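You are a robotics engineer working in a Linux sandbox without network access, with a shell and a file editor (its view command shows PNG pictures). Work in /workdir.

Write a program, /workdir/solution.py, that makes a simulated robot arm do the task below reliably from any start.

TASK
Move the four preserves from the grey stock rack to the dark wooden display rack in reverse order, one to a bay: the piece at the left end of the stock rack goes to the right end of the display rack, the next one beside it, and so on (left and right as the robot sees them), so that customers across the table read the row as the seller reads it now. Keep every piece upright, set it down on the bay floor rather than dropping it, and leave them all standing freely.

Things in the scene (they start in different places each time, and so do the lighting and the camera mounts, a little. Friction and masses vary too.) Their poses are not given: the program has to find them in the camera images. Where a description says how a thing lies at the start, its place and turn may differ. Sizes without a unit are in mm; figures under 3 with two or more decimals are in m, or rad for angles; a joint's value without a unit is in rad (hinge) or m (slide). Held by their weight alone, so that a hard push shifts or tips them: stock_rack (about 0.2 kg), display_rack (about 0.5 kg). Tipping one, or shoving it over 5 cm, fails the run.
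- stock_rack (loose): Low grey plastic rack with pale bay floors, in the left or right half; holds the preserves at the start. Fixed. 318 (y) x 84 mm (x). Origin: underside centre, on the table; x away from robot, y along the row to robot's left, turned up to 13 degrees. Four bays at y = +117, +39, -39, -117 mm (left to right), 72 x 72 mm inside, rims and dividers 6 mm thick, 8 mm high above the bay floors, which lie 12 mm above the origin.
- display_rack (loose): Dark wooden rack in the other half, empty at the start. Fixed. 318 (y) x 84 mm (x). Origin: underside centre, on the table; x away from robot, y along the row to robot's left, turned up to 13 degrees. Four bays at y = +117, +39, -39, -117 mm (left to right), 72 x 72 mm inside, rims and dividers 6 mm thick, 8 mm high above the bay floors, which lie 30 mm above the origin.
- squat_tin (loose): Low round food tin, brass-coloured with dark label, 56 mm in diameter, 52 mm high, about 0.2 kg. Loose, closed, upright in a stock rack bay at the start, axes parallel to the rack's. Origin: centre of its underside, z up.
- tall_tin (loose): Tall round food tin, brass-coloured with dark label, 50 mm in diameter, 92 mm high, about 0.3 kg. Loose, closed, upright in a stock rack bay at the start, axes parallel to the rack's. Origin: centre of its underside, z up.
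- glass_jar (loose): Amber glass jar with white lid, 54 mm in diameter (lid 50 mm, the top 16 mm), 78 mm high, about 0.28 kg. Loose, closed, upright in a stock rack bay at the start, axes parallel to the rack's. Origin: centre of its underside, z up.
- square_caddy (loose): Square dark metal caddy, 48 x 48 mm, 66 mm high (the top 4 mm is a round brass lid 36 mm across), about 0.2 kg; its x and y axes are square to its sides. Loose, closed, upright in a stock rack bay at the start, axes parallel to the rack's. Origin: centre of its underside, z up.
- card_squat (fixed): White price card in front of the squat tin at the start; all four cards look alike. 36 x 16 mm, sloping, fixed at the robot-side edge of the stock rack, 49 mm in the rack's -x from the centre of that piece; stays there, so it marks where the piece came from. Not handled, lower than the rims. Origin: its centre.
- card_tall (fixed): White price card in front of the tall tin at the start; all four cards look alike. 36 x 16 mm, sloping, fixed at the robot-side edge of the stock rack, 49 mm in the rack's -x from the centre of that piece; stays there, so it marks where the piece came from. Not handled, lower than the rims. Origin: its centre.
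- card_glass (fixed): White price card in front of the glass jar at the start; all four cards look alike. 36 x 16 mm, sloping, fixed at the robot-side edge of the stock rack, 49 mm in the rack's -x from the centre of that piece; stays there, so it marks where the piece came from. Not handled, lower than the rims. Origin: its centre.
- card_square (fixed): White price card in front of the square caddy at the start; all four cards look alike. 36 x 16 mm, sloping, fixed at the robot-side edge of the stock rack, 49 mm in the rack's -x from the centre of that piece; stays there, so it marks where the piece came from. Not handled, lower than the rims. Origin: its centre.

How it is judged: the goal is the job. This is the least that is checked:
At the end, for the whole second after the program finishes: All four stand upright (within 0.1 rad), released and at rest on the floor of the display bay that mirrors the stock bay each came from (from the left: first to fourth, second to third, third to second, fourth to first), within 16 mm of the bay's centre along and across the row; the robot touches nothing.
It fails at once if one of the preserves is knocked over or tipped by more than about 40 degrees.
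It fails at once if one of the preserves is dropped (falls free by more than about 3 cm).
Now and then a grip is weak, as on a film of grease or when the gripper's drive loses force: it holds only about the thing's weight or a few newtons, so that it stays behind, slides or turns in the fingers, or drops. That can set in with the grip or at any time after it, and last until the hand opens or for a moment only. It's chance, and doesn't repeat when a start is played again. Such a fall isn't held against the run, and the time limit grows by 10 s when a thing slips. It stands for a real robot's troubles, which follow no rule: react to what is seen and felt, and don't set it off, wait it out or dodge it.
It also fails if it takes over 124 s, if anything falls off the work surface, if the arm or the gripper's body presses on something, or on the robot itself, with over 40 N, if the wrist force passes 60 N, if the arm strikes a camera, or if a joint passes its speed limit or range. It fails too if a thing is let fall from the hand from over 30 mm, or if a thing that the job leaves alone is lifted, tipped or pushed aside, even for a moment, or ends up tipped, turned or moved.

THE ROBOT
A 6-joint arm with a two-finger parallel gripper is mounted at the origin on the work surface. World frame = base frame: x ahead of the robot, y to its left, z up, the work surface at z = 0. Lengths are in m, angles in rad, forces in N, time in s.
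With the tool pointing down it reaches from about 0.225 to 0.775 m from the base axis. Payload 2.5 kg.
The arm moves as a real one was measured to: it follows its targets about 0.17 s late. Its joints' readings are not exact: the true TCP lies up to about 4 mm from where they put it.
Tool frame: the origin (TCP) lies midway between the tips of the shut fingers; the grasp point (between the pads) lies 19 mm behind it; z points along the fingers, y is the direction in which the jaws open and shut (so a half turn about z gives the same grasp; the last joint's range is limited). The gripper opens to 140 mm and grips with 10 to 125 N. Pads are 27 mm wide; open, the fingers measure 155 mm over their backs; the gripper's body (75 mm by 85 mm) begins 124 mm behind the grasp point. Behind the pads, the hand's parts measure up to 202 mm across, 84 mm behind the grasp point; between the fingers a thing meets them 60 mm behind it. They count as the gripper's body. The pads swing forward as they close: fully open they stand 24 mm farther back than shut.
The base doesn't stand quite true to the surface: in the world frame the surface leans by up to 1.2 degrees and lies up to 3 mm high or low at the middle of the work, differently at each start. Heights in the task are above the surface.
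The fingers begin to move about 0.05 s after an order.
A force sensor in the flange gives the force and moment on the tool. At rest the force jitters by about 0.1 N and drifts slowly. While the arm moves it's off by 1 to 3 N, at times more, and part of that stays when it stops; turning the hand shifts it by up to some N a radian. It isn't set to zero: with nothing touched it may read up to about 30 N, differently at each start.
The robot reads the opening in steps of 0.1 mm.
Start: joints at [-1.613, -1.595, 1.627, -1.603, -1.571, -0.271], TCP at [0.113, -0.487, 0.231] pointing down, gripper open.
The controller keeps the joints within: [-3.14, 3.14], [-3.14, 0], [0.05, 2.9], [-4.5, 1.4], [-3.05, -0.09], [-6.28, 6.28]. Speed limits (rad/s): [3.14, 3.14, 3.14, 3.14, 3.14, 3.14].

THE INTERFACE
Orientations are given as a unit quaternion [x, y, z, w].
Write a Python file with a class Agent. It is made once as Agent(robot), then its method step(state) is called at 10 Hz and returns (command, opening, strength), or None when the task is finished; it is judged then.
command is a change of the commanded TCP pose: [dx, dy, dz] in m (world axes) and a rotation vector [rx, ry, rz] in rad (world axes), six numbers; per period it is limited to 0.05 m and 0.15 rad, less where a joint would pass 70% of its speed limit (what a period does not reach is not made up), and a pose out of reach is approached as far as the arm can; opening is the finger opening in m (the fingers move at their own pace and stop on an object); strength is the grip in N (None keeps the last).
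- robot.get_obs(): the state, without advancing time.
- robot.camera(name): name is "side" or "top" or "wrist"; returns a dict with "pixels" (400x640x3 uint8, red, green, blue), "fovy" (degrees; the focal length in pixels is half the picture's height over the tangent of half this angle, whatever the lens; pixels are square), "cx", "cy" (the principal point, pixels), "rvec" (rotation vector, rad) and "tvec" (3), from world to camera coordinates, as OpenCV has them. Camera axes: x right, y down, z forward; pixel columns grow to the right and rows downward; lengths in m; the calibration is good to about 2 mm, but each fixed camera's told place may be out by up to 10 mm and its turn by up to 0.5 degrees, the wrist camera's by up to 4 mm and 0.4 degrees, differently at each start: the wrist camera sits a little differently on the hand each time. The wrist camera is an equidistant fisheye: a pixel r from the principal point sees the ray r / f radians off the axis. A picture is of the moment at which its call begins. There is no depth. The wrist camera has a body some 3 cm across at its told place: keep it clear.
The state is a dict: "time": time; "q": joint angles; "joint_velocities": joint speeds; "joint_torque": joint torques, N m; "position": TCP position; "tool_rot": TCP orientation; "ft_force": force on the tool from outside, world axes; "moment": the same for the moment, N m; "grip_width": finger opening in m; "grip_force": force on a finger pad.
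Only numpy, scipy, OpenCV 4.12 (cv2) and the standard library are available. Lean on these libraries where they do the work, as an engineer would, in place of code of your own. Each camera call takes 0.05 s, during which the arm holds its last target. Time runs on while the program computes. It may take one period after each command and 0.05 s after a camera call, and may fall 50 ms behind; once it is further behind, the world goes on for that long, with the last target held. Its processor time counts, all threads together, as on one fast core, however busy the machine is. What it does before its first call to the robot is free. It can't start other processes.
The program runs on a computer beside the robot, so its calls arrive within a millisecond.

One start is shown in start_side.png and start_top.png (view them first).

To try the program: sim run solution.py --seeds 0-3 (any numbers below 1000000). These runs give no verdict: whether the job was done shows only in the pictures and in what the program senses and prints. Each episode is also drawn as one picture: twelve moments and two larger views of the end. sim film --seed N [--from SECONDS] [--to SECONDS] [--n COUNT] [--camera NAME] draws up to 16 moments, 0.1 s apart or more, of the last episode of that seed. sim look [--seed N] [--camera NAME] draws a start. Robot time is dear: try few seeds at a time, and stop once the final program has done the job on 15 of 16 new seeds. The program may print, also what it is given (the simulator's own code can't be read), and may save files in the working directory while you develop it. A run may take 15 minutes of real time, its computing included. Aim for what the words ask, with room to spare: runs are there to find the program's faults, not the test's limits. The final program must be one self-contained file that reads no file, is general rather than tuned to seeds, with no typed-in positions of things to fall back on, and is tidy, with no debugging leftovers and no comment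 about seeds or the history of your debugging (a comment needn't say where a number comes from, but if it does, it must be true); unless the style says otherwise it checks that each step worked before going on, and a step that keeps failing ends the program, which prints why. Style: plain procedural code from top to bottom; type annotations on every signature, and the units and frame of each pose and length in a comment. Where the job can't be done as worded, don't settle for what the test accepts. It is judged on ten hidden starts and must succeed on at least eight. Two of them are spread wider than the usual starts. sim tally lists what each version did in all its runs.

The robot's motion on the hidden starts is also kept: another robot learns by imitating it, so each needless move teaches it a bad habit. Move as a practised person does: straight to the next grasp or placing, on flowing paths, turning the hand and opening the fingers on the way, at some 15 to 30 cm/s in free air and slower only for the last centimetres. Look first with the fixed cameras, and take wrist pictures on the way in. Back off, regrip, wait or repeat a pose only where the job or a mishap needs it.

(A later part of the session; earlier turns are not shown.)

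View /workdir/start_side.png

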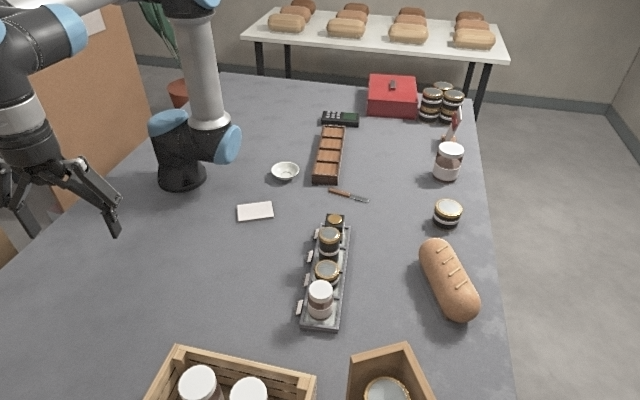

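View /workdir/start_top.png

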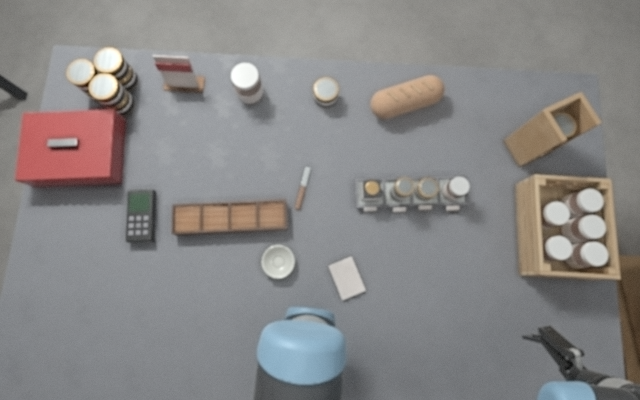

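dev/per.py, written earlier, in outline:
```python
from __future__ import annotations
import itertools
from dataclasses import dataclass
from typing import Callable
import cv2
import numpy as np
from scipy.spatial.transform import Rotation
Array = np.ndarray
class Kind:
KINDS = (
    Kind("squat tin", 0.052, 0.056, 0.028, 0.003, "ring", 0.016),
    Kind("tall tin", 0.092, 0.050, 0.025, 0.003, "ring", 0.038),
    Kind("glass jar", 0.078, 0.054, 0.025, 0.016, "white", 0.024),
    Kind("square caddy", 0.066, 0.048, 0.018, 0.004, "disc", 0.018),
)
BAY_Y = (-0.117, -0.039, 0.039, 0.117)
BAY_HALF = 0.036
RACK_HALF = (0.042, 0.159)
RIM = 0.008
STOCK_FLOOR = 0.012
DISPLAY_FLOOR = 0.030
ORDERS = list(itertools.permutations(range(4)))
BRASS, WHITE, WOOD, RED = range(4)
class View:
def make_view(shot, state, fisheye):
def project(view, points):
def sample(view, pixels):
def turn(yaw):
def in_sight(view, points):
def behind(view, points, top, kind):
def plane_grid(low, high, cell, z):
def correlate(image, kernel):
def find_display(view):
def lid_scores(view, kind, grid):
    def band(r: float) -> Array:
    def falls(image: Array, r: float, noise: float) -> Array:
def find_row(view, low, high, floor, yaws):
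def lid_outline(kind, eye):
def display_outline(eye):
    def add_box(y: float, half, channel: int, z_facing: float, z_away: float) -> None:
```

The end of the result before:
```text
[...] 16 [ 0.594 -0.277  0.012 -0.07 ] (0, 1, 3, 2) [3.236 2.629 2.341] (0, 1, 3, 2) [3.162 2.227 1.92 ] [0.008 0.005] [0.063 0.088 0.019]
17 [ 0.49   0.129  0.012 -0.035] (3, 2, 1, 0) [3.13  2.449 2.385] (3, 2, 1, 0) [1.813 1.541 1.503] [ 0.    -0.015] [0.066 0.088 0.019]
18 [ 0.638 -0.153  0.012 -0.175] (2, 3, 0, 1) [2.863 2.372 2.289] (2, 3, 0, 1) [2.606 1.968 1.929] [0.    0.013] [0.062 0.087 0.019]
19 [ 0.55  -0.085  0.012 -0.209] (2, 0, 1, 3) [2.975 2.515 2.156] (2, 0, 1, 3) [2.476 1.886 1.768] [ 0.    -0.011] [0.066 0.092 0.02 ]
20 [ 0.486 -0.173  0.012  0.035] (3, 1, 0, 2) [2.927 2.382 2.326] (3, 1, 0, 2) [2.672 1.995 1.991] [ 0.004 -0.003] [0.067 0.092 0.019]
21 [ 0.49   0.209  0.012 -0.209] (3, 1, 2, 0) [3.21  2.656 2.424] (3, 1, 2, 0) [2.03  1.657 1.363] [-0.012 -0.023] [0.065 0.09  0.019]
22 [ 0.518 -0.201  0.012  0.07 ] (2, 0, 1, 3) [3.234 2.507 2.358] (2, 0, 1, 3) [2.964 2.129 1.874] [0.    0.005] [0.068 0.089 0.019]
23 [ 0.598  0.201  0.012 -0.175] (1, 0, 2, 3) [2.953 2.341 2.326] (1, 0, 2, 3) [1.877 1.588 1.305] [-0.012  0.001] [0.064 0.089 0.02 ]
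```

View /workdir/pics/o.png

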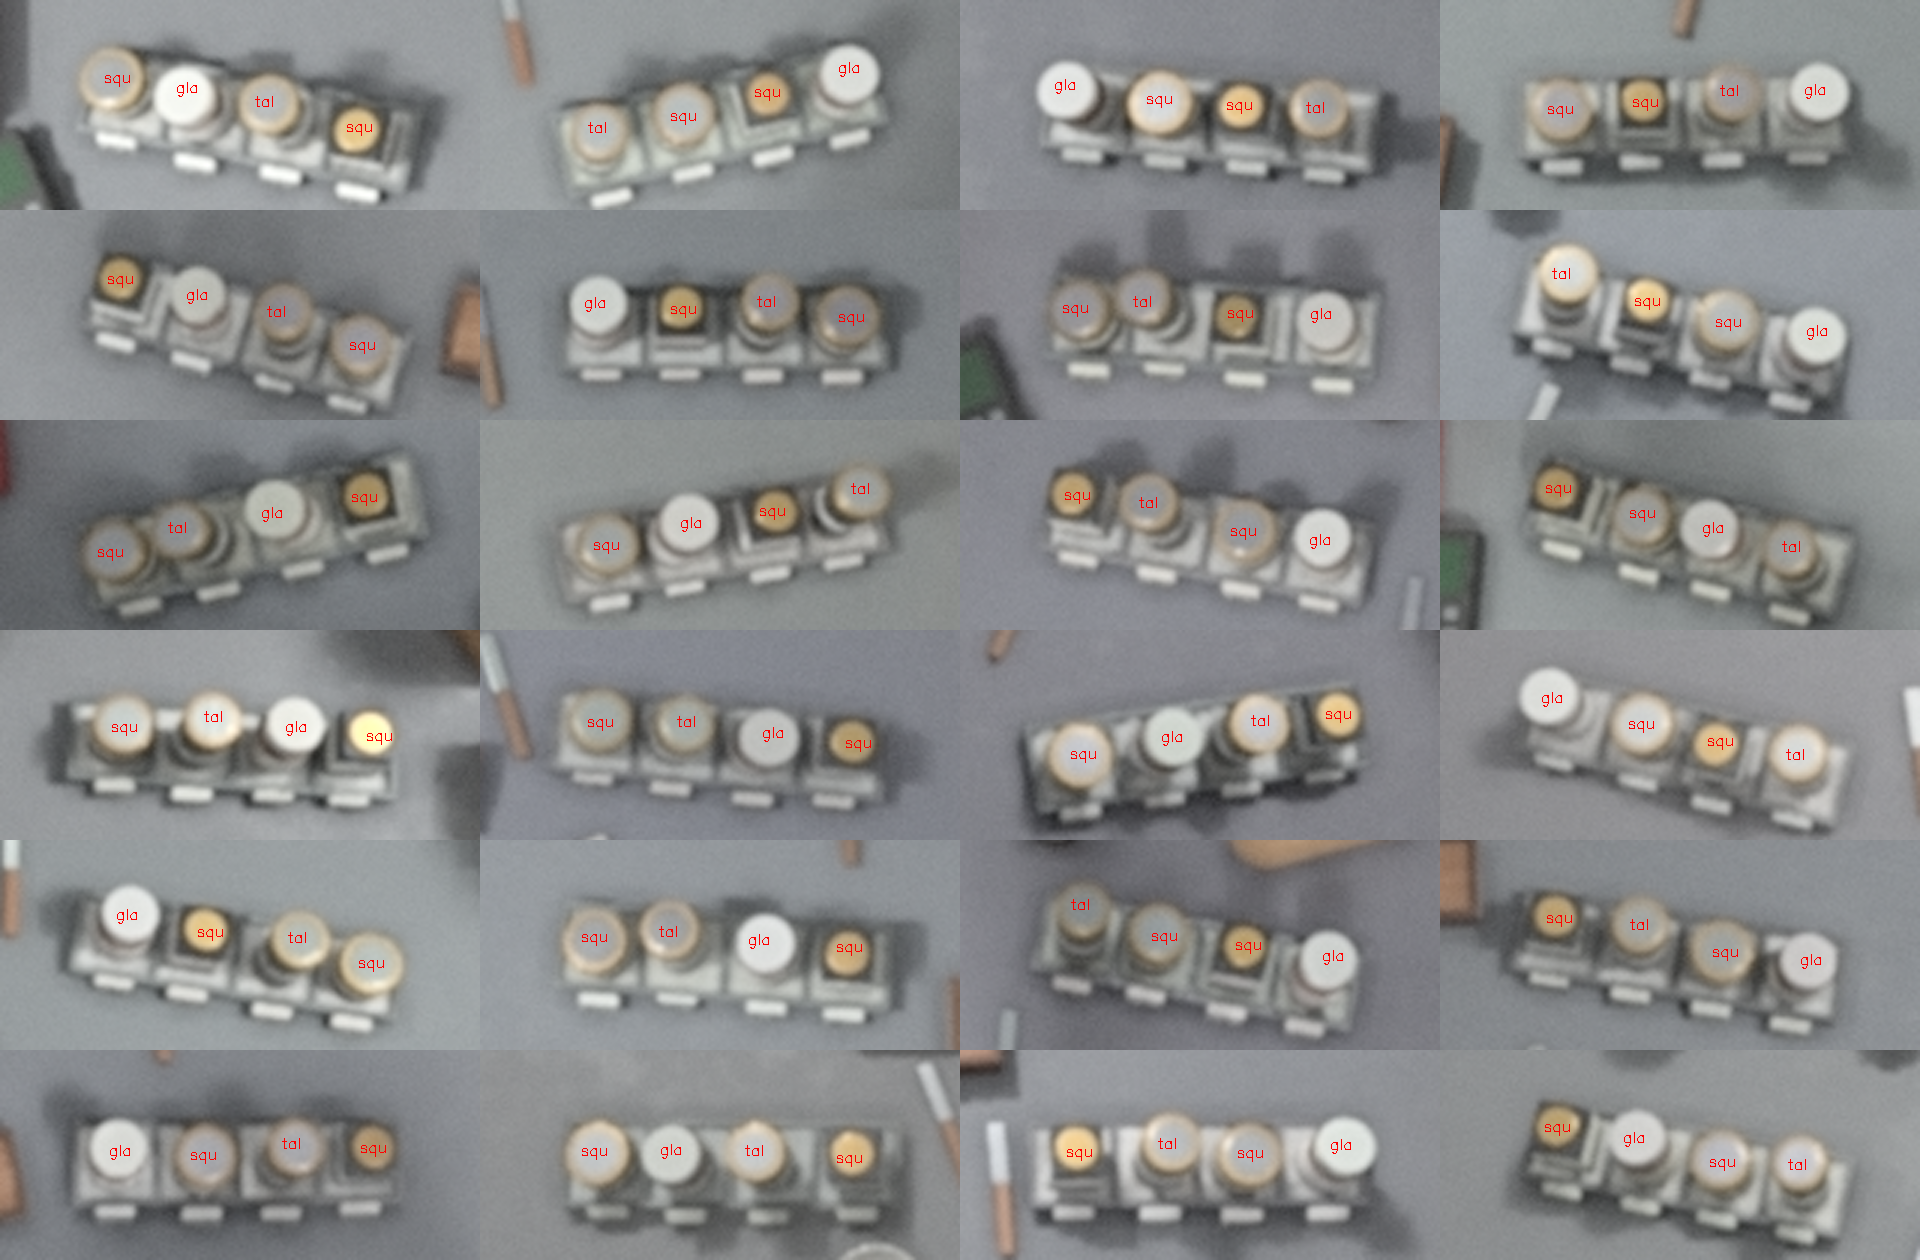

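```bash
cd /workdir; cat > dev/t2.py <<'E'
import sys,pickle,time; sys.path.insert(0,'dev')
from per import *
import per
cv2.setNumThreads(1)
np.set_printoptions(precision=1,suppress=True,linewidth=200)
ims=[]
for sd in (6,14,22,18):
    d=pickle.load(open(f'data/w{sd}.pkl','rb')); L=d['log']
    top=make_view(d['top'],L[0][0],False)
    sc,dp=find_display(top)
    ys=sorted((0.0,-np.sign(dp[1])*0.45))
    s,p=find_row(top,np.array([0.33,ys[0]]),np.array([0.74,ys[1]]),STOCK_FLOOR,np.radians(np.arange(-22,23,2)))
    b=p[s.argmax()]; order=ORDERS[s.argmax()]
    print('SEED',sd,dp*1000,b*1000,order)
    V=[make_view(c,o,True) for o,c in L]; I=[c['pixels'][:,:,::-1].copy() for o,c in L]
    def draw(i):
        px,ac,off,fo,er,_,_=per.DBG
        for q,f,e in zip(px+ac*off[:,None],fo,er):
            if f: I[i][int(round(q[1])),int(round(q[0]))]=(0,255,0) if abs(e)<1 else (0,0,255)
    for i,v in enumerate(V):
        t=time.process_time()
        r=fit_outline(v,display_outline,dp,np.diag([.015,.015,.008,.03])**2,[],(18,8,4,3))
        if r: print(' disp',i,v.tool_pos*1000,r[0]*1000,np.sqrt(np.diag(r[1]))*1000,round(r[2],2),r[3],round(time.process_time()-t,3)); draw(i)
    for bay,k in enumerate(order):
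        K=KINDS[k]; g=b[:3]+turn(b[3])[:,1]*BAY_Y[bay]+[0,0,K.height]
        for i,v in enumerate(V):
            if i<6 or not in_sight(v,g[None])[0]: continue
            grid=plane_grid(g[:2]-.06,g[:2]+.06,CELL,g[2]); sc=lid_scores(v,K,grid)[17:-17,17:-17]
            g2=grid[17:-17,17:-17].reshape(-1,3)[sc.argmax()]
            r=fit_outline(v,lambda e:lid_outline(K,e),np.r_[g2,0],np.diag([.01,.01,.01,1e-4])**2,[],(4,3,2))
            if r: print(' ',K.name,i,(v.eye-g)*1000,round(sc.max(),2),r[0][:3]*1000-[0,0,K.height*1000],np.sqrt(np.diag(r[1]))[:3]*1000,round(r[2],2),r[3]); draw(i)
    ims.append(np.hstack([cv2.resize(I[i][:380,240:410],None,fx=2,fy=2,interpolation=cv2.INTER_NEAREST) for i in (10,13,21)]))
cv2.imwrite('pics/o.png',np.vstack([np.hstack(ims[:2]),np.hstack(ims[2:])]))
E
python3 dev/t2.py
```

View /workdir/pics/o.png

```text
SEED 6 [ 554.  -200.    30.   -69.8] [534.  289.   12.  -34.9] (2, 3, 1, 0)
 disp 0 [ 113.7 -486.9  231.2] [ 549.2 -201.1   28.3  -71.6] [ 7.5  5.   6.6 25.3] 0.18 72 0.004
 disp 1 [ 124.4 -482.7  230.4] [ 548.8 -200.9   28.3  -72.2] [ 7.5  4.9  6.7 25.6] 0.13 79 0.003
 disp 2 [ 158.4 -469.6  227.9] [ 568.8 -206.1   33.3  -64.6] [ 7.3  4.8  6.7 25.9] 0.2 71 0.002
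 disp 3 [ 211.6 -448.9  224.1] [ 548.3 -200.9   28.4  -72.1] [ 6.6  4.8  7.  25.6] 0.27 56 0.003
 disp 4 [ 277.  -423.4  219.4] [ 547.3 -211.    27.6  -71.8] [ 6.   3.4  7.4 28.3] 0.21 39 0.002
 disp 5 [ 347.5 -395.6  214.4] [ 559.5 -211.    30.   -68. ] [ 5.5  2.7  7.6 27.8] 0.23 30 0.002
 disp 6 [ 416.2 -368.3  209.5] [ 557.5 -208.6   29.9  -69. ] [ 4.8  2.2  7.8 26.9] 0.17 46 0.002
 disp 7 [ 476.  -344.3  205.2] [ 549.5 -200.6   29.7  -76. ] [0.9 3.2 5.5 9.2] 0.28 102 0.002
 disp 8 [ 519.7 -326.6  201.8] [ 550.6 -200.6   30.3  -56.4] [ 1.9  2.5  4.4 15.1] 0.15 151 0.003
 disp 9 [ 540.7 -317.5  200.1] [ 549.4 -200.5   29.9  -53.4] [1.1 2.4 4.7 9.1] 0.18 160 0.003
 disp 10 [ 545.1 -298.9  196.1] [ 551.8 -200.7   30.3  -73.2] [0.8 2.3 4.5 7.7] 0.19 166 0.003
 disp 11 [ 549.2 -248.5  185.4] [ 551.9 -203.2   34.   -75.6] [0.9 1.2 2.2 8.5] 0.2 186 0.003
 disp 12 [ 554.1 -181.9  171.2] [ 549.1 -201.4   31.7  -54. ] [0.9 0.7 1.8 7.1] 0.2 186 0.003
 disp 13 [ 558.  -121.3  158.2] [ 550.9 -201.4   31.4  -70.3] [0.8 0.7 2.1 8.5] 0.18 158 0.003
 disp 14 [559.8 -87.8 151.3] [ 550.7 -200.7   30.9  -69.9] [ 1.   0.8  3.1 10.5] 0.18 142 0.003
 disp 15 [557.1 -64.5 153.8] [ 550.6 -201.    31.6  -68.8] [ 0.9  0.8  3.7 10.1] 0.19 124 0.003
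 disp 16 [549.  -11.  164.6] [ 550.6 -203.6   30.4  -67.9] [ 1.7  1.1  6.2 17.7] 0.13 104 0.003
 disp 17 [537.8  59.2 178.9] [ 551.1 -202.9   30.6  -70. ] [ 2.3  2.4  7.7 20.1] 0.2 66 0.002
 disp 18 [527.1 123.  191.9] [ 553.6 -181.8   29.1  -67.5] [ 4.3  2.   8.  27.7] 0.15 33 0.002
  glass jar 17 [   3.9 -196.2  312.3] 0.86 [527.8 176.7  11.2] [1.7 7.8 9.2] 0.06 48
  glass jar 18 [  -6.  -132.4  325.3] 0.88 [528.6 179.2  14.1] [2.  4.5 8.8] 0.15 48
  glass jar 19 [-11.7 -97.3 332.2] 0.9 [525.6 170.7  11.4] [1.6 2.1 9.7] 0.29 48
  glass jar 20 [-11.8 -74.7 328.8] 0.84 [524.7 170.8  12.4] [1.1 1.4 9.7] 0.35 48
  glass jar 21 [ -9.6 -24.2 316.1] 0.77 [525.2 171.8  12.7] [1.2 0.7 9.8] 0.31 48
  glass jar 22 [ -7.1  42.4 299.1] 0.86 [523.2 176.1  11.9] [ 4.6  1.8 10. ] 0.1 48
  square caddy 18 [  -8.7 -210.4  337.3] 0.94 [530.6 262.   12. ] [10. 10. 10.] 0.0 48
  square caddy 19 [ -14.4 -175.2  344.2] 0.95 [530.6 260.   12. ] [10. 10. 10.] 0.0 48
  square caddy 20 [ -14.5 -152.6  340.8] 0.95 [530.6 260.   12. ] [10. 10. 10.] 0.0 48
  square caddy 21 [ -12.4 -102.1  328.1] 0.96 [530.6 258.   12. ] [10. 10. 10.] 0.0 48
  square caddy 22 [ -9.8 -35.6 311.1] 0.95 [528.6 258.   12. ] [10. 10. 10.] 0.0 48
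  square caddy 23 [ -8.   25.2 295.4] 0.96 [528.6 256.   12. ] [10. 10. 10.] 0.0 48
  square caddy 24 [ -7.3  63.5 285.4] 0.97 [528.6 256.   12. ] [10. 10. 10.] 0.0 48
  tall tin 19 [ -17.1 -253.2  318.2] 0.49 [537.9 335.4  10. ] [2.9 6.9 8.2] 0.1 50
  tall tin 20 [ -17.2 -230.6  314.8] 0.75 [541.4 338.   12. ] [10. 10. 10.] 0.0 88
  tall tin 21 [ -15.1 -180.1  302.1] 0.84 [543.  334.5  10.1] [2.7 5.7 8.1] 0.09 96
  tall tin 22 [ -12.6 -113.6  285.1] 0.7 [544.  333.8  10.9] [3.  4.3 7.1] 0.09 92
  tall tin 23 [-10.7 -52.7 269.4] 0.91 [542.5 331.   11.2] [2.  1.5 5.3] 0.14 96
  tall tin 24 [-10.  -14.5 259.4] 0.94 [545.  334.3  11.8] [0.8 2.  5.8] 0.1 96
  squat tin 21 [ -17.8 -258.   342.1] 0.67 [542.7 409.9  11.2] [1.1 5.1 6.5] 0.18 83
  squat tin 22 [ -15.3 -191.5  325.1] 0.88 [542.5 409.   11.6] [1.1 4.2 6.1] 0.16 96
  squat tin 23 [ -13.5 -130.7  309.4] 0.92 [532.  407.2  11.4] [0.8 3.1 6. ] 0.16 96
  squat tin 24 [-12.7 -92.4 299.4] 0.94 [536.1 407.9  12. ] [10. 10. 10.] 0.0 96
SEED 14 [438.  128.   30.  104.7] [ 458.  -305.    12.   174.5] (3, 1, 2, 0)
 disp 14 [ 420.8 -181.4  151.3] [418.3 126.1  30.3  94.3] [ 5.8 14.9  8.  29.1] 0.0 25 0.002
 disp 15 [ 422.  -162.4  153.9] [440.7 129.1  30.2 105.7] [ 3.7  6.4  7.3 29.5] 0.1 29 0.002
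 disp 16 [ 428.5 -121.6  164.6] [441.8 128.2  30.2 104.6] [ 3.5  5.5  7.5 25.7] 0.19 58 0.002
 disp 17 [436.8 -68.  178.9] [442.3 126.9  31.4  95.5] [ 1.4  3.9  6.  13.7] 0.24 105 0.003
 disp 18 [444.  -19.2 191.9] [441.2 125.7  32.7  94.7] [ 0.9  2.7  4.8 10.1] 0.23 146 0.003
 disp 19 [447.7   8.  198.8] [444.1 126.2  31.9  71.9] [1.1 2.4 4.7 9.4] 0.18 158 0.003
 disp 20 [446.6  29.4 195.3] [446.4 125.5  33.1  93.8] [0.8 2.1 4.3 7.1] 0.19 166 0.003
 disp 21 [441.9  79.8 182.4] [440.4 123.2  35.5  92.4] [0.8 1.2 2.5 8.4] 0.2 186 0.004
 disp 22 [435.2 146.  165.5] [438.7 133.   34.2  92.2] [0.7 1.  3.5 6.5] 0.19 185 0.003
 disp 23 [428.4 206.3 149.9] [438.7 132.8  27.6  93.6] [0.9 1.  5.3 7.8] 0.18 152 0.003
 disp 24 [423.8 244.3 140. ] [438.3 132.5  28.9  94.5] [0.9 0.9 5.8 8.7] 0.17 132 0.003
  square caddy 6 [-105.   -93.1  354.8] 0.96 [ 480.3 -424.2   12. ] [10. 10. 10.] 0.0 48
  square caddy 7 [-57.4 -82.  350.5] 0.97 [ 480.3 -424.2   12. ] [10. 10. 10.] 0.0 48
  square caddy 8 [-22.5 -73.7 347.2] 0.97 [ 478.3 -424.2   12. ] [10. 10. 10.] 0.0 48
  square caddy 9 [ -5.9 -69.2 345.5] 0.97 [ 478.3 -424.2   12. ] [10. 10. 10.] 0.0 48
  square caddy 10 [ -6.5 -51.4 341.5] 0.97 [ 478.3 -424.2   12. ] [10. 10. 10.] 0.0 48
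  square caddy 11 [-14.8  -1.6 331. ] 0.97 [ 478.3 -424.2   12. ] [10. 10. 10.] 0.0 48
  square caddy 12 [-26.1  64.2 316.9] 0.97 [ 478.3 -426.2   12. ] [10. 10. 10.] 0.0 48
  tall tin 8 [  -9.  -150.5  321.2] 0.92 [ 460.3 -341.    13.4] [1.4 4.8 8.9] 0.09 96
  tall tin 9 [   7.6 -146.   319.5] 0.93 [ 462.1 -339.9   14.2] [2.  4.8 8.8] 0.1 96
  tall tin 10 [   7.  -128.2  315.5] 0.93 [ 462.  -340.2   13.8] [2.  4.4 9. ] 0.11 96
  tall tin 11 [ -1.2 -78.5 305. ] 0.93 [ 462.8 -345.4   12. ] [10. 10. 10.] 0.0 96
  tall tin 12 [-12.5 -12.6 290.9] 0.94 [ 467.7 -345.3   10.1] [0.7 1.4 5.9] 0.15 96
  tall tin 13 [-23.3  47.2 277.8] 0.95 [ 462.8 -345.4   12. ] [10. 10. 10.] 0.0 96
  tall tin 14 [-29.3  79.9 270.7] 0.53 [ 465.7 -343.3   12.1] [2.1 3.  9.5] 0.13 54
  glass jar 7 [ -30.3 -235.6  338.5] 0.49 [ 449.7 -274.6   10.7] [2.2 5.3 8.7] 0.18 28
  glass jar 8 [   4.6 -227.4  335.2] 0.93 [ 457.2 -270.4   12.6] [1.5 5.9 8.3] 0.12 48
  glass jar 9 [  21.2 -222.8  333.5] 0.91 [ 456.9 -273.    12. ] [1.4 6.2 8.7] 0.12 48
  glass jar 10 [  20.6 -205.1  329.5] 0.91 [ 456.7 -272.6   12.2] [1.3 5.7 8.8] 0.1 48
  glass jar 11 [  12.3 -155.3  319. ] 0.92 [ 455.5 -270.1   13.3] [1.3 5.1 8.8] 0.15 48
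  glass jar 12 [  1.  -89.4 304.9] 0.9 [ 452.3 -276.9   12.2] [0.9 1.6 9.5] 0.4 48
  glass jar 13 [ -9.7 -29.6 291.8] 0.83 [ 451.2 -274.8   12.9] [1.2 0.7 9.7] 0.31 48
  glass jar 14 [-15.7   3.1 284.7] 0.74 [ 448.9 -271.8   13. ] [0.7 0.7 6.5] 0.42 48
  glass jar 15 [-14.9  21.9 287.3] 0.81 [ 449.7 -270.    12.6] [0.9 0.7 9.3] 0.33 48
  glass jar 16 [ -9.7  62.5 298. ] 0.92 [ 454.8 -272.2   12.3] [1.9 2.6 9.5] 0.12 48
  squat tin 10 [  34.1 -281.9  355.5] 0.66 [ 444.  -193.9   11.9] [1.2 6.7 8.2] 0.1 70
  squat tin 11 [  25.9 -232.1  345. ] 0.91 [ 440.4 -188.6   14.6] [2.2 6.1 8. ] 0.11 96
  squat tin 12 [  14.5 -166.3  330.9] 0.91 [ 435.2 -196.5   10.1] [2.1 4.4 7.3] 0.1 96
  squat tin 13 [   3.8 -106.5  317.8] 0.94 [ 437.7 -193.8   12. ] [10. 10. 10.] 0.0 96
  squat tin 14 [ -2.2 -73.7 310.7] 0.94 [ 438.6 -197.7   10. ] [1.9 1.7 6.8] 0.1 96
  squat tin 15 [ -1.4 -54.9 313.3] 0.94 [ 438.1 -197.3   11.9] [1.6 1.  9.9] 0.11 96
  squat tin 16 [  3.8 -14.3 324. ] 0.91 [ 440.  -196.    12.2] [1.7 1.8 9.8] 0.07 96
  squat tin 17 [ 10.5  39.1 338.3] 0.9 [ 438.2 -197.5   11.1] [1.7 2.  8.3] 0.1 96
  squat tin 18 [ 16.2  87.8 351.3] 0.9 [ 432.  -188.7   11.3] [1.4 2.4 7.6] 0.1 96
  squat tin 19 [ 19.  114.8 358.2] 0.51 [ 432.2 -190.3   12.1] [1.7 3.4 9.5] 0.13 54
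SEED 22 [622.  148.   30.  139.6] [ 518.  -201.    12.    69.8] (2, 0, 1, 3)
 disp 16 [523.1 -55.6 164.9] [622.  148.   30.  139.6] [15. 15.  8. 30.] 0.0 29 0.002
 disp 17 [568.9 -20.7 179.3] [640.8 147.3  30.2 148. ] [ 2.6  5.5  7.5 22.6] 0.09 77 0.002
 disp 18 [610.4  11.6 192.1] [626.4 146.6  29.  149.9] [0.9 2.6 4.6 9.7] 0.21 146 0.003
 disp 19 [632.7  29.8 198.8] [625.7 147.9  27.5 149.6] [0.8 2.5 4.9 9.7] 0.21 160 0.003
 disp 20 [633.8  49.8 195.2] [625.5 148.6  27.6 148.8] [0.7 2.5 5.4 7.6] 0.2 166 0.003
 disp 21 [627.4  99.9 182.5] [625.4 149.7  24.2 150. ] [0.6 1.5 2.9 6.6] 0.23 186 0.003
 disp 22 [618.3 165.9 165.4] [625.2 150.   24.  149.8] [0.6 0.8 2.2 6. ] 0.25 185 0.003
 disp 23 [609.5 226.1 149.8] [624.8 149.1  26.3 149.4] [0.6 0.8 2.2 7. ] 0.22 152 0.003
 disp 24 [603.7 263.8 140. ] [624.6 148.7  28.1 150.4] [0.6 0.7 1.9 7.4] 0.25 132 0.003
  glass jar 8 [-58.8 -99.9 335.2] 0.7 [ 527.  -319.    11.6] [1.4 2.1 9.2] 0.48 40
  glass jar 9 [-41.6 -91.2 333.5] 0.87 [ 527.4 -316.1   11.3] [1.1 4.5 9.7] 0.13 45
  glass jar 10 [-39.6 -72.6 329.5] 0.91 [ 527.8 -317.7   12.6] [1.1 1.5 9.4] 0.38 48
  glass jar 11 [-40.8 -22.  318.9] 0.78 [ 526.9 -314.7   13.3] [0.8 0.9 9.1] 0.4 48
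  glass jar 12 [-42.8  44.7 304.7] 0.88 [ 532.7 -312.5   12.8] [3.2 1.8 9.6] 0.08 48
  squat tin 8 [ -53.4 -177.7  361.2] 0.66 [ 522.1 -229.8   14.3] [2.  5.1 8.5] 0.21 68
  squat tin 9 [ -36.1 -169.1  359.5] 0.92 [ 524.4 -229.7   14.6] [2.6 5.  8.6] 0.09 96
  squat tin 10 [ -34.2 -150.4  355.5] 0.92 [ 529.5 -231.8   12.5] [1.6 4.2 7.7] 0.11 94
  squat tin 11 [-35.3 -99.8 344.9] 0.92 [ 528.8 -233.4   12.5] [1.9 3.2 8.9] 0.12 95
  squat tin 12 [-37.4 -33.1 330.7] 0.92 [ 521.3 -237.4    8.9] [1.7 1.1 6.7] 0.16 96
  squat tin 13 [-39.8  27.5 317.6] 0.92 [ 518.9 -233.4   11.9] [1.1 2.4 9.8] 0.08 96
  squat tin 14 [-40.9  60.6 310.7] 0.94 [ 524.9 -229.    12.3] [2.5 1.6 9.8] 0.09 96
  squat tin 15 [-28.5  74.6 313.4] 0.94 [ 520.9 -235.8   13.4] [1.4 3.  9.5] 0.12 96
  squat tin 16 [  8.  101.1 324.3] 0.65 [ 522.7 -231.9   12. ] [10. 10. 10.] 0.0 66
  tall tin 9 [ -30.7 -246.9  319.5] 0.5 [ 523.8 -162.7   10.5] [5.2 5.9 8.7] 0.1 52
  tall tin 10 [ -28.7 -228.2  315.5] 0.72 [ 516.3 -155.7   12.8] [1.5 6.1 7.4] 0.12 78
  tall tin 11 [ -29.9 -177.7  304.9] 0.94 [ 525.1 -160.2   10.7] [1.4 4.1 6.3] 0.17 96
  tall tin 12 [ -32.  -110.9  290.7] 0.79 [ 519.6 -162.8   11.6] [1.4 2.1 5.7] 0.19 94
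  tall tin 13 [-34.3 -50.3 277.6] 0.92 [ 517.8 -153.1   13. ] [1.5 2.9 9.5] 0.08 96
  tall tin 14 [-35.5 -17.2 270.7] 0.93 [ 515.9 -156.4   11.9] [1.  2.8 9.9] 0.07 96
  tall tin 15 [-23.1  -3.2 273.4] 0.93 [ 522.6 -154.1   12.9] [2.1 1.7 9.8] 0.08 96
  tall tin 16 [ 13.5  23.3 284.3] 0.92 [ 518.2 -152.9   12.3] [2.  1.3 9.9] 0.07 96
  tall tin 17 [ 61.8  58.4 298.7] 0.91 [ 517.6 -158.6   13.3] [2.8 2.6 9.4] 0.1 96
  tall tin 18 [105.5  90.9 311.5] 0.91 [ 520.4 -159.3   13.7] [3.3 3.3 9. ] 0.11 96
  tall tin 19 [129.  109.3 318.2] 0.9 [ 520.8 -159.5   13.7] [3.8 3.8 8.8] 0.06 96
  tall tin 20 [130.2 129.3 314.7] 0.62 [ 523.3 -150.2   10.5] [3.6 2.6 7.9] 0.18 67
  square caddy 11 [ -24.5 -255.5  330.9] 0.85 [513.8 -82.3  12. ] [10. 10. 10.] 0.0 48
  square caddy 12 [ -26.5 -188.7  316.7] 0.97 [515.8 -76.3  12. ] [10. 10. 10.] 0.0 48
  square caddy 13 [ -28.9 -128.1  303.6] 0.97 [515.8 -76.3  12. ] [10. 10. 10.] 0.0 48
  square caddy 14 [-30.  -95.  296.7] 0.97 [515.8 -76.3  12. ] [10. 10. 10.] 0.0 48
  square caddy 15 [-17.6 -81.  299.4] 0.98 [515.8 -76.3  12. ] [10. 10. 10.] 0.0 48
  square caddy 16 [ 18.9 -54.5 310.3] 0.98 [515.8 -76.3  12. ] [10. 10. 10.] 0.0 48
  square caddy 17 [ 67.2 -19.4 324.7] 0.98 [515.8 -76.3  12. ] [10. 10. 10.] 0.0 48
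  square caddy 18 [111.   13.1 337.5] 0.97 [515.8 -74.3  12. ] [10. 10. 10.] 0.0 48
  square caddy 19 [134.5  31.5 344.2] 0.97 [515.8 -74.3  12. ] [10. 10. 10.] 0.0 48
  square caddy 20 [135.7  51.5 340.7] 0.96 [515.8 -74.3  12. ] [10. 10. 10.] 0.0 48
  square caddy 21 [129.2 101.6 327.9] 0.97 [515.8 -74.3  12. ] [10. 10. 10.] 0.0 48
SEED 18 [458.  264.   30.   34.9] [ 638.  -153.    12.  -174.5] (2, 3, 0, 1)
 disp 17 [528.2  69.8 179.2] [471.6 254.5  28.9  37. ] [ 2.   2.9  7.9 20.4] 0.13 69 0.003
 disp 18 [486.6 120.  192.1] [443.7 257.8  34.1  30.5] [ 1.2  2.3  3.9 11.7] 0.18 143 0.003
 disp 19 [463.8 147.5 198.9] [450.9 257.6  33.7  42. ] [ 1.9  1.4  3.2 19.2] 0.18 160 0.003
 disp 20 [460.  168.9 195.4] [459.7 260.1  30.8  34.5] [ 1.9  2.3  4.6 26. ] 0.1 168 0.003
 disp 21 [458.6 219.3 182.7] [461.3 260.9  30.6  31.4] [ 1.4  2.1  3.8 12.7] 0.16 186 0.003
 disp 22 [456.4 285.8 165.7] [453.9 259.1  32.9  10. ] [ 1.6  0.7  2.1 12.2] 0.14 184 0.004
 disp 23 [453.9 346.6 150. ] [448.8 258.1  34.5  40.1] [0.8 0.6 2.1 8.5] 0.21 154 0.003
 disp 24 [451.9 384.9 140. ] [448.4 258.2  33.9  37.6] [ 1.   0.9  3.7 10.2] 0.2 125 0.003
  glass jar 7 [ -74.3 -126.3  338.8] 0.36 [ 602.6 -296.9   11.4] [3.3 2.6 9.5] 0.1 41
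  glass jar 8 [ -24.7 -104.4  335.3] 0.93 [ 612.  -260.6   12.7] [1.2 3.8 9.5] 0.12 48
  glass jar 9 [ -1.  -93.3 333.5] 0.93 [ 612.1 -263.2   12.1] [1.4 3.2 9.6] 0.15 48
  glass jar 10 [  2.4 -74.4 329.5] 0.91 [ 616.9 -266.6   12.2] [1.2 1.6 9.7] 0.31 48
  glass jar 11 [  3.  -23.8 318.8] 0.85 [ 616.2 -265.6   12.5] [1.1 0.8 9.8] 0.29 48
  glass jar 12 [  3.3  43.  304.6] 0.94 [ 613.7 -264.2   12. ] [10. 10. 10.] 0.0 48
  square caddy 8 [ -38.2 -181.2  347.3] 0.96 [ 631.2 -185.4   12. ] [10. 10. 10.] 0.0 48
  square caddy 9 [ -14.6 -170.1  345.5] 0.97 [ 631.2 -185.4   12. ] [10. 10. 10.] 0.0 48
  square caddy 10 [ -11.1 -151.2  341.5] 0.96 [ 631.2 -185.4   12. ] [10. 10. 10.] 0.0 48
  square caddy 11 [ -10.5 -100.6  330.8] 0.97 [ 629.2 -185.4   12. ] [10. 10. 10.] 0.0 48
  square caddy 12 [-10.3 -33.8 316.6] 0.97 [ 629.2 -187.4   12. ] [10. 10. 10.] 0.0 48
  square caddy 13 [-10.5  26.9 303.6] 0.97 [ 629.2 -187.4   12. ] [10. 10. 10.] 0.0 48
  square caddy 14 [-11.2  60.3 296.6] 0.98 [ 627.2 -189.4   12. ] [10. 10. 10.] 0.0 48
  square caddy 15 [-23.1  79.7 299.2] 0.98 [ 627.2 -189.4   12. ] [10. 10. 10.] 0.0 48
  squat tin 8 [ -51.8 -258.1  361.3] 0.54 [ 644.2 -104.    12.1] [1.4 6.5 8.1] 0.16 58
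  squat tin 9 [ -28.1 -246.9  359.5] 0.88 [ 649.5 -107.9    9.4] [4.8 6.2 7.9] 0.06 96
  squat tin 10 [ -24.7 -228.   355.5] 0.88 [ 652.  -107.2    9.7] [1.8 5.  6.8] 0.12 96
  squat tin 11 [ -24.1 -177.4  344.8] 0.92 [ 647.4 -108.5    9.6] [3.6 5.3 8.5] 0.07 96
  squat tin 12 [ -23.8 -110.6  330.6] 0.94 [ 651.5 -107.5   11.6] [1.  3.9 6.8] 0.1 96
  squat tin 13 [-24.1 -49.9 317.6] 0.94 [ 649.8 -111.1   11.1] [1.4 1.9 6.1] 0.14 96
  squat tin 14 [-24.8 -16.5 310.6] 0.94 [ 644.2 -104.6   10.6] [2.  1.3 6.5] 0.14 96
  squat tin 15 [-36.6   2.9 313.2] 0.95 [ 643.4 -104.8   10.8] [2.2 1.1 5.8] 0.12 96
  squat tin 16 [-70.1  45.4 324.2] 0.94 [ 649.  -112.8   12.7] [2.  1.6 6.3] 0.18 96
  squat tin 17 [-114.7  101.   338.6] 0.73 [ 649.6 -111.4   13.1] [3.3 3.1 7.8] 0.15 75
  tall tin 12 [ -37.4 -187.5  290.6] 0.91 [657.7 -34.7  11.1] [1.8 5.3 6.9] 0.12 96
  tall tin 13 [ -37.6 -126.7  277.6] 0.91 [648.4 -35.4  11.9] [0.9 3.7 6.1] 0.16 95
  tall tin 14 [-38.3 -93.3 270.6] 0.92 [652.5 -38.9  10.6] [3.1 4.1 9.1] 0.06 96
  tall tin 15 [-50.2 -73.9 273.2] 0.85 [653.  -40.   12.1] [2.3 1.8 6.1] 0.12 88
  tall tin 16 [-83.7 -31.4 284.2] 0.96 [652.3 -35.8  12. ] [10. 10. 10.] 0.0 96
  tall tin 17 [-128.2   24.2  298.6] 0.95 [657.3 -37.7  12.8] [3.1 1.7 6.6] 0.16 96
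  tall tin 18 [-169.1   74.4  311.5] 0.92 [651.5 -44.3  11.2] [4.2 2.1 6.7] 0.15 96
  tall tin 19 [-191.5  101.9  318.3] 0.65 [648.3 -40.8  10. ] [5.2 4.  8. ] 0.13 68
```

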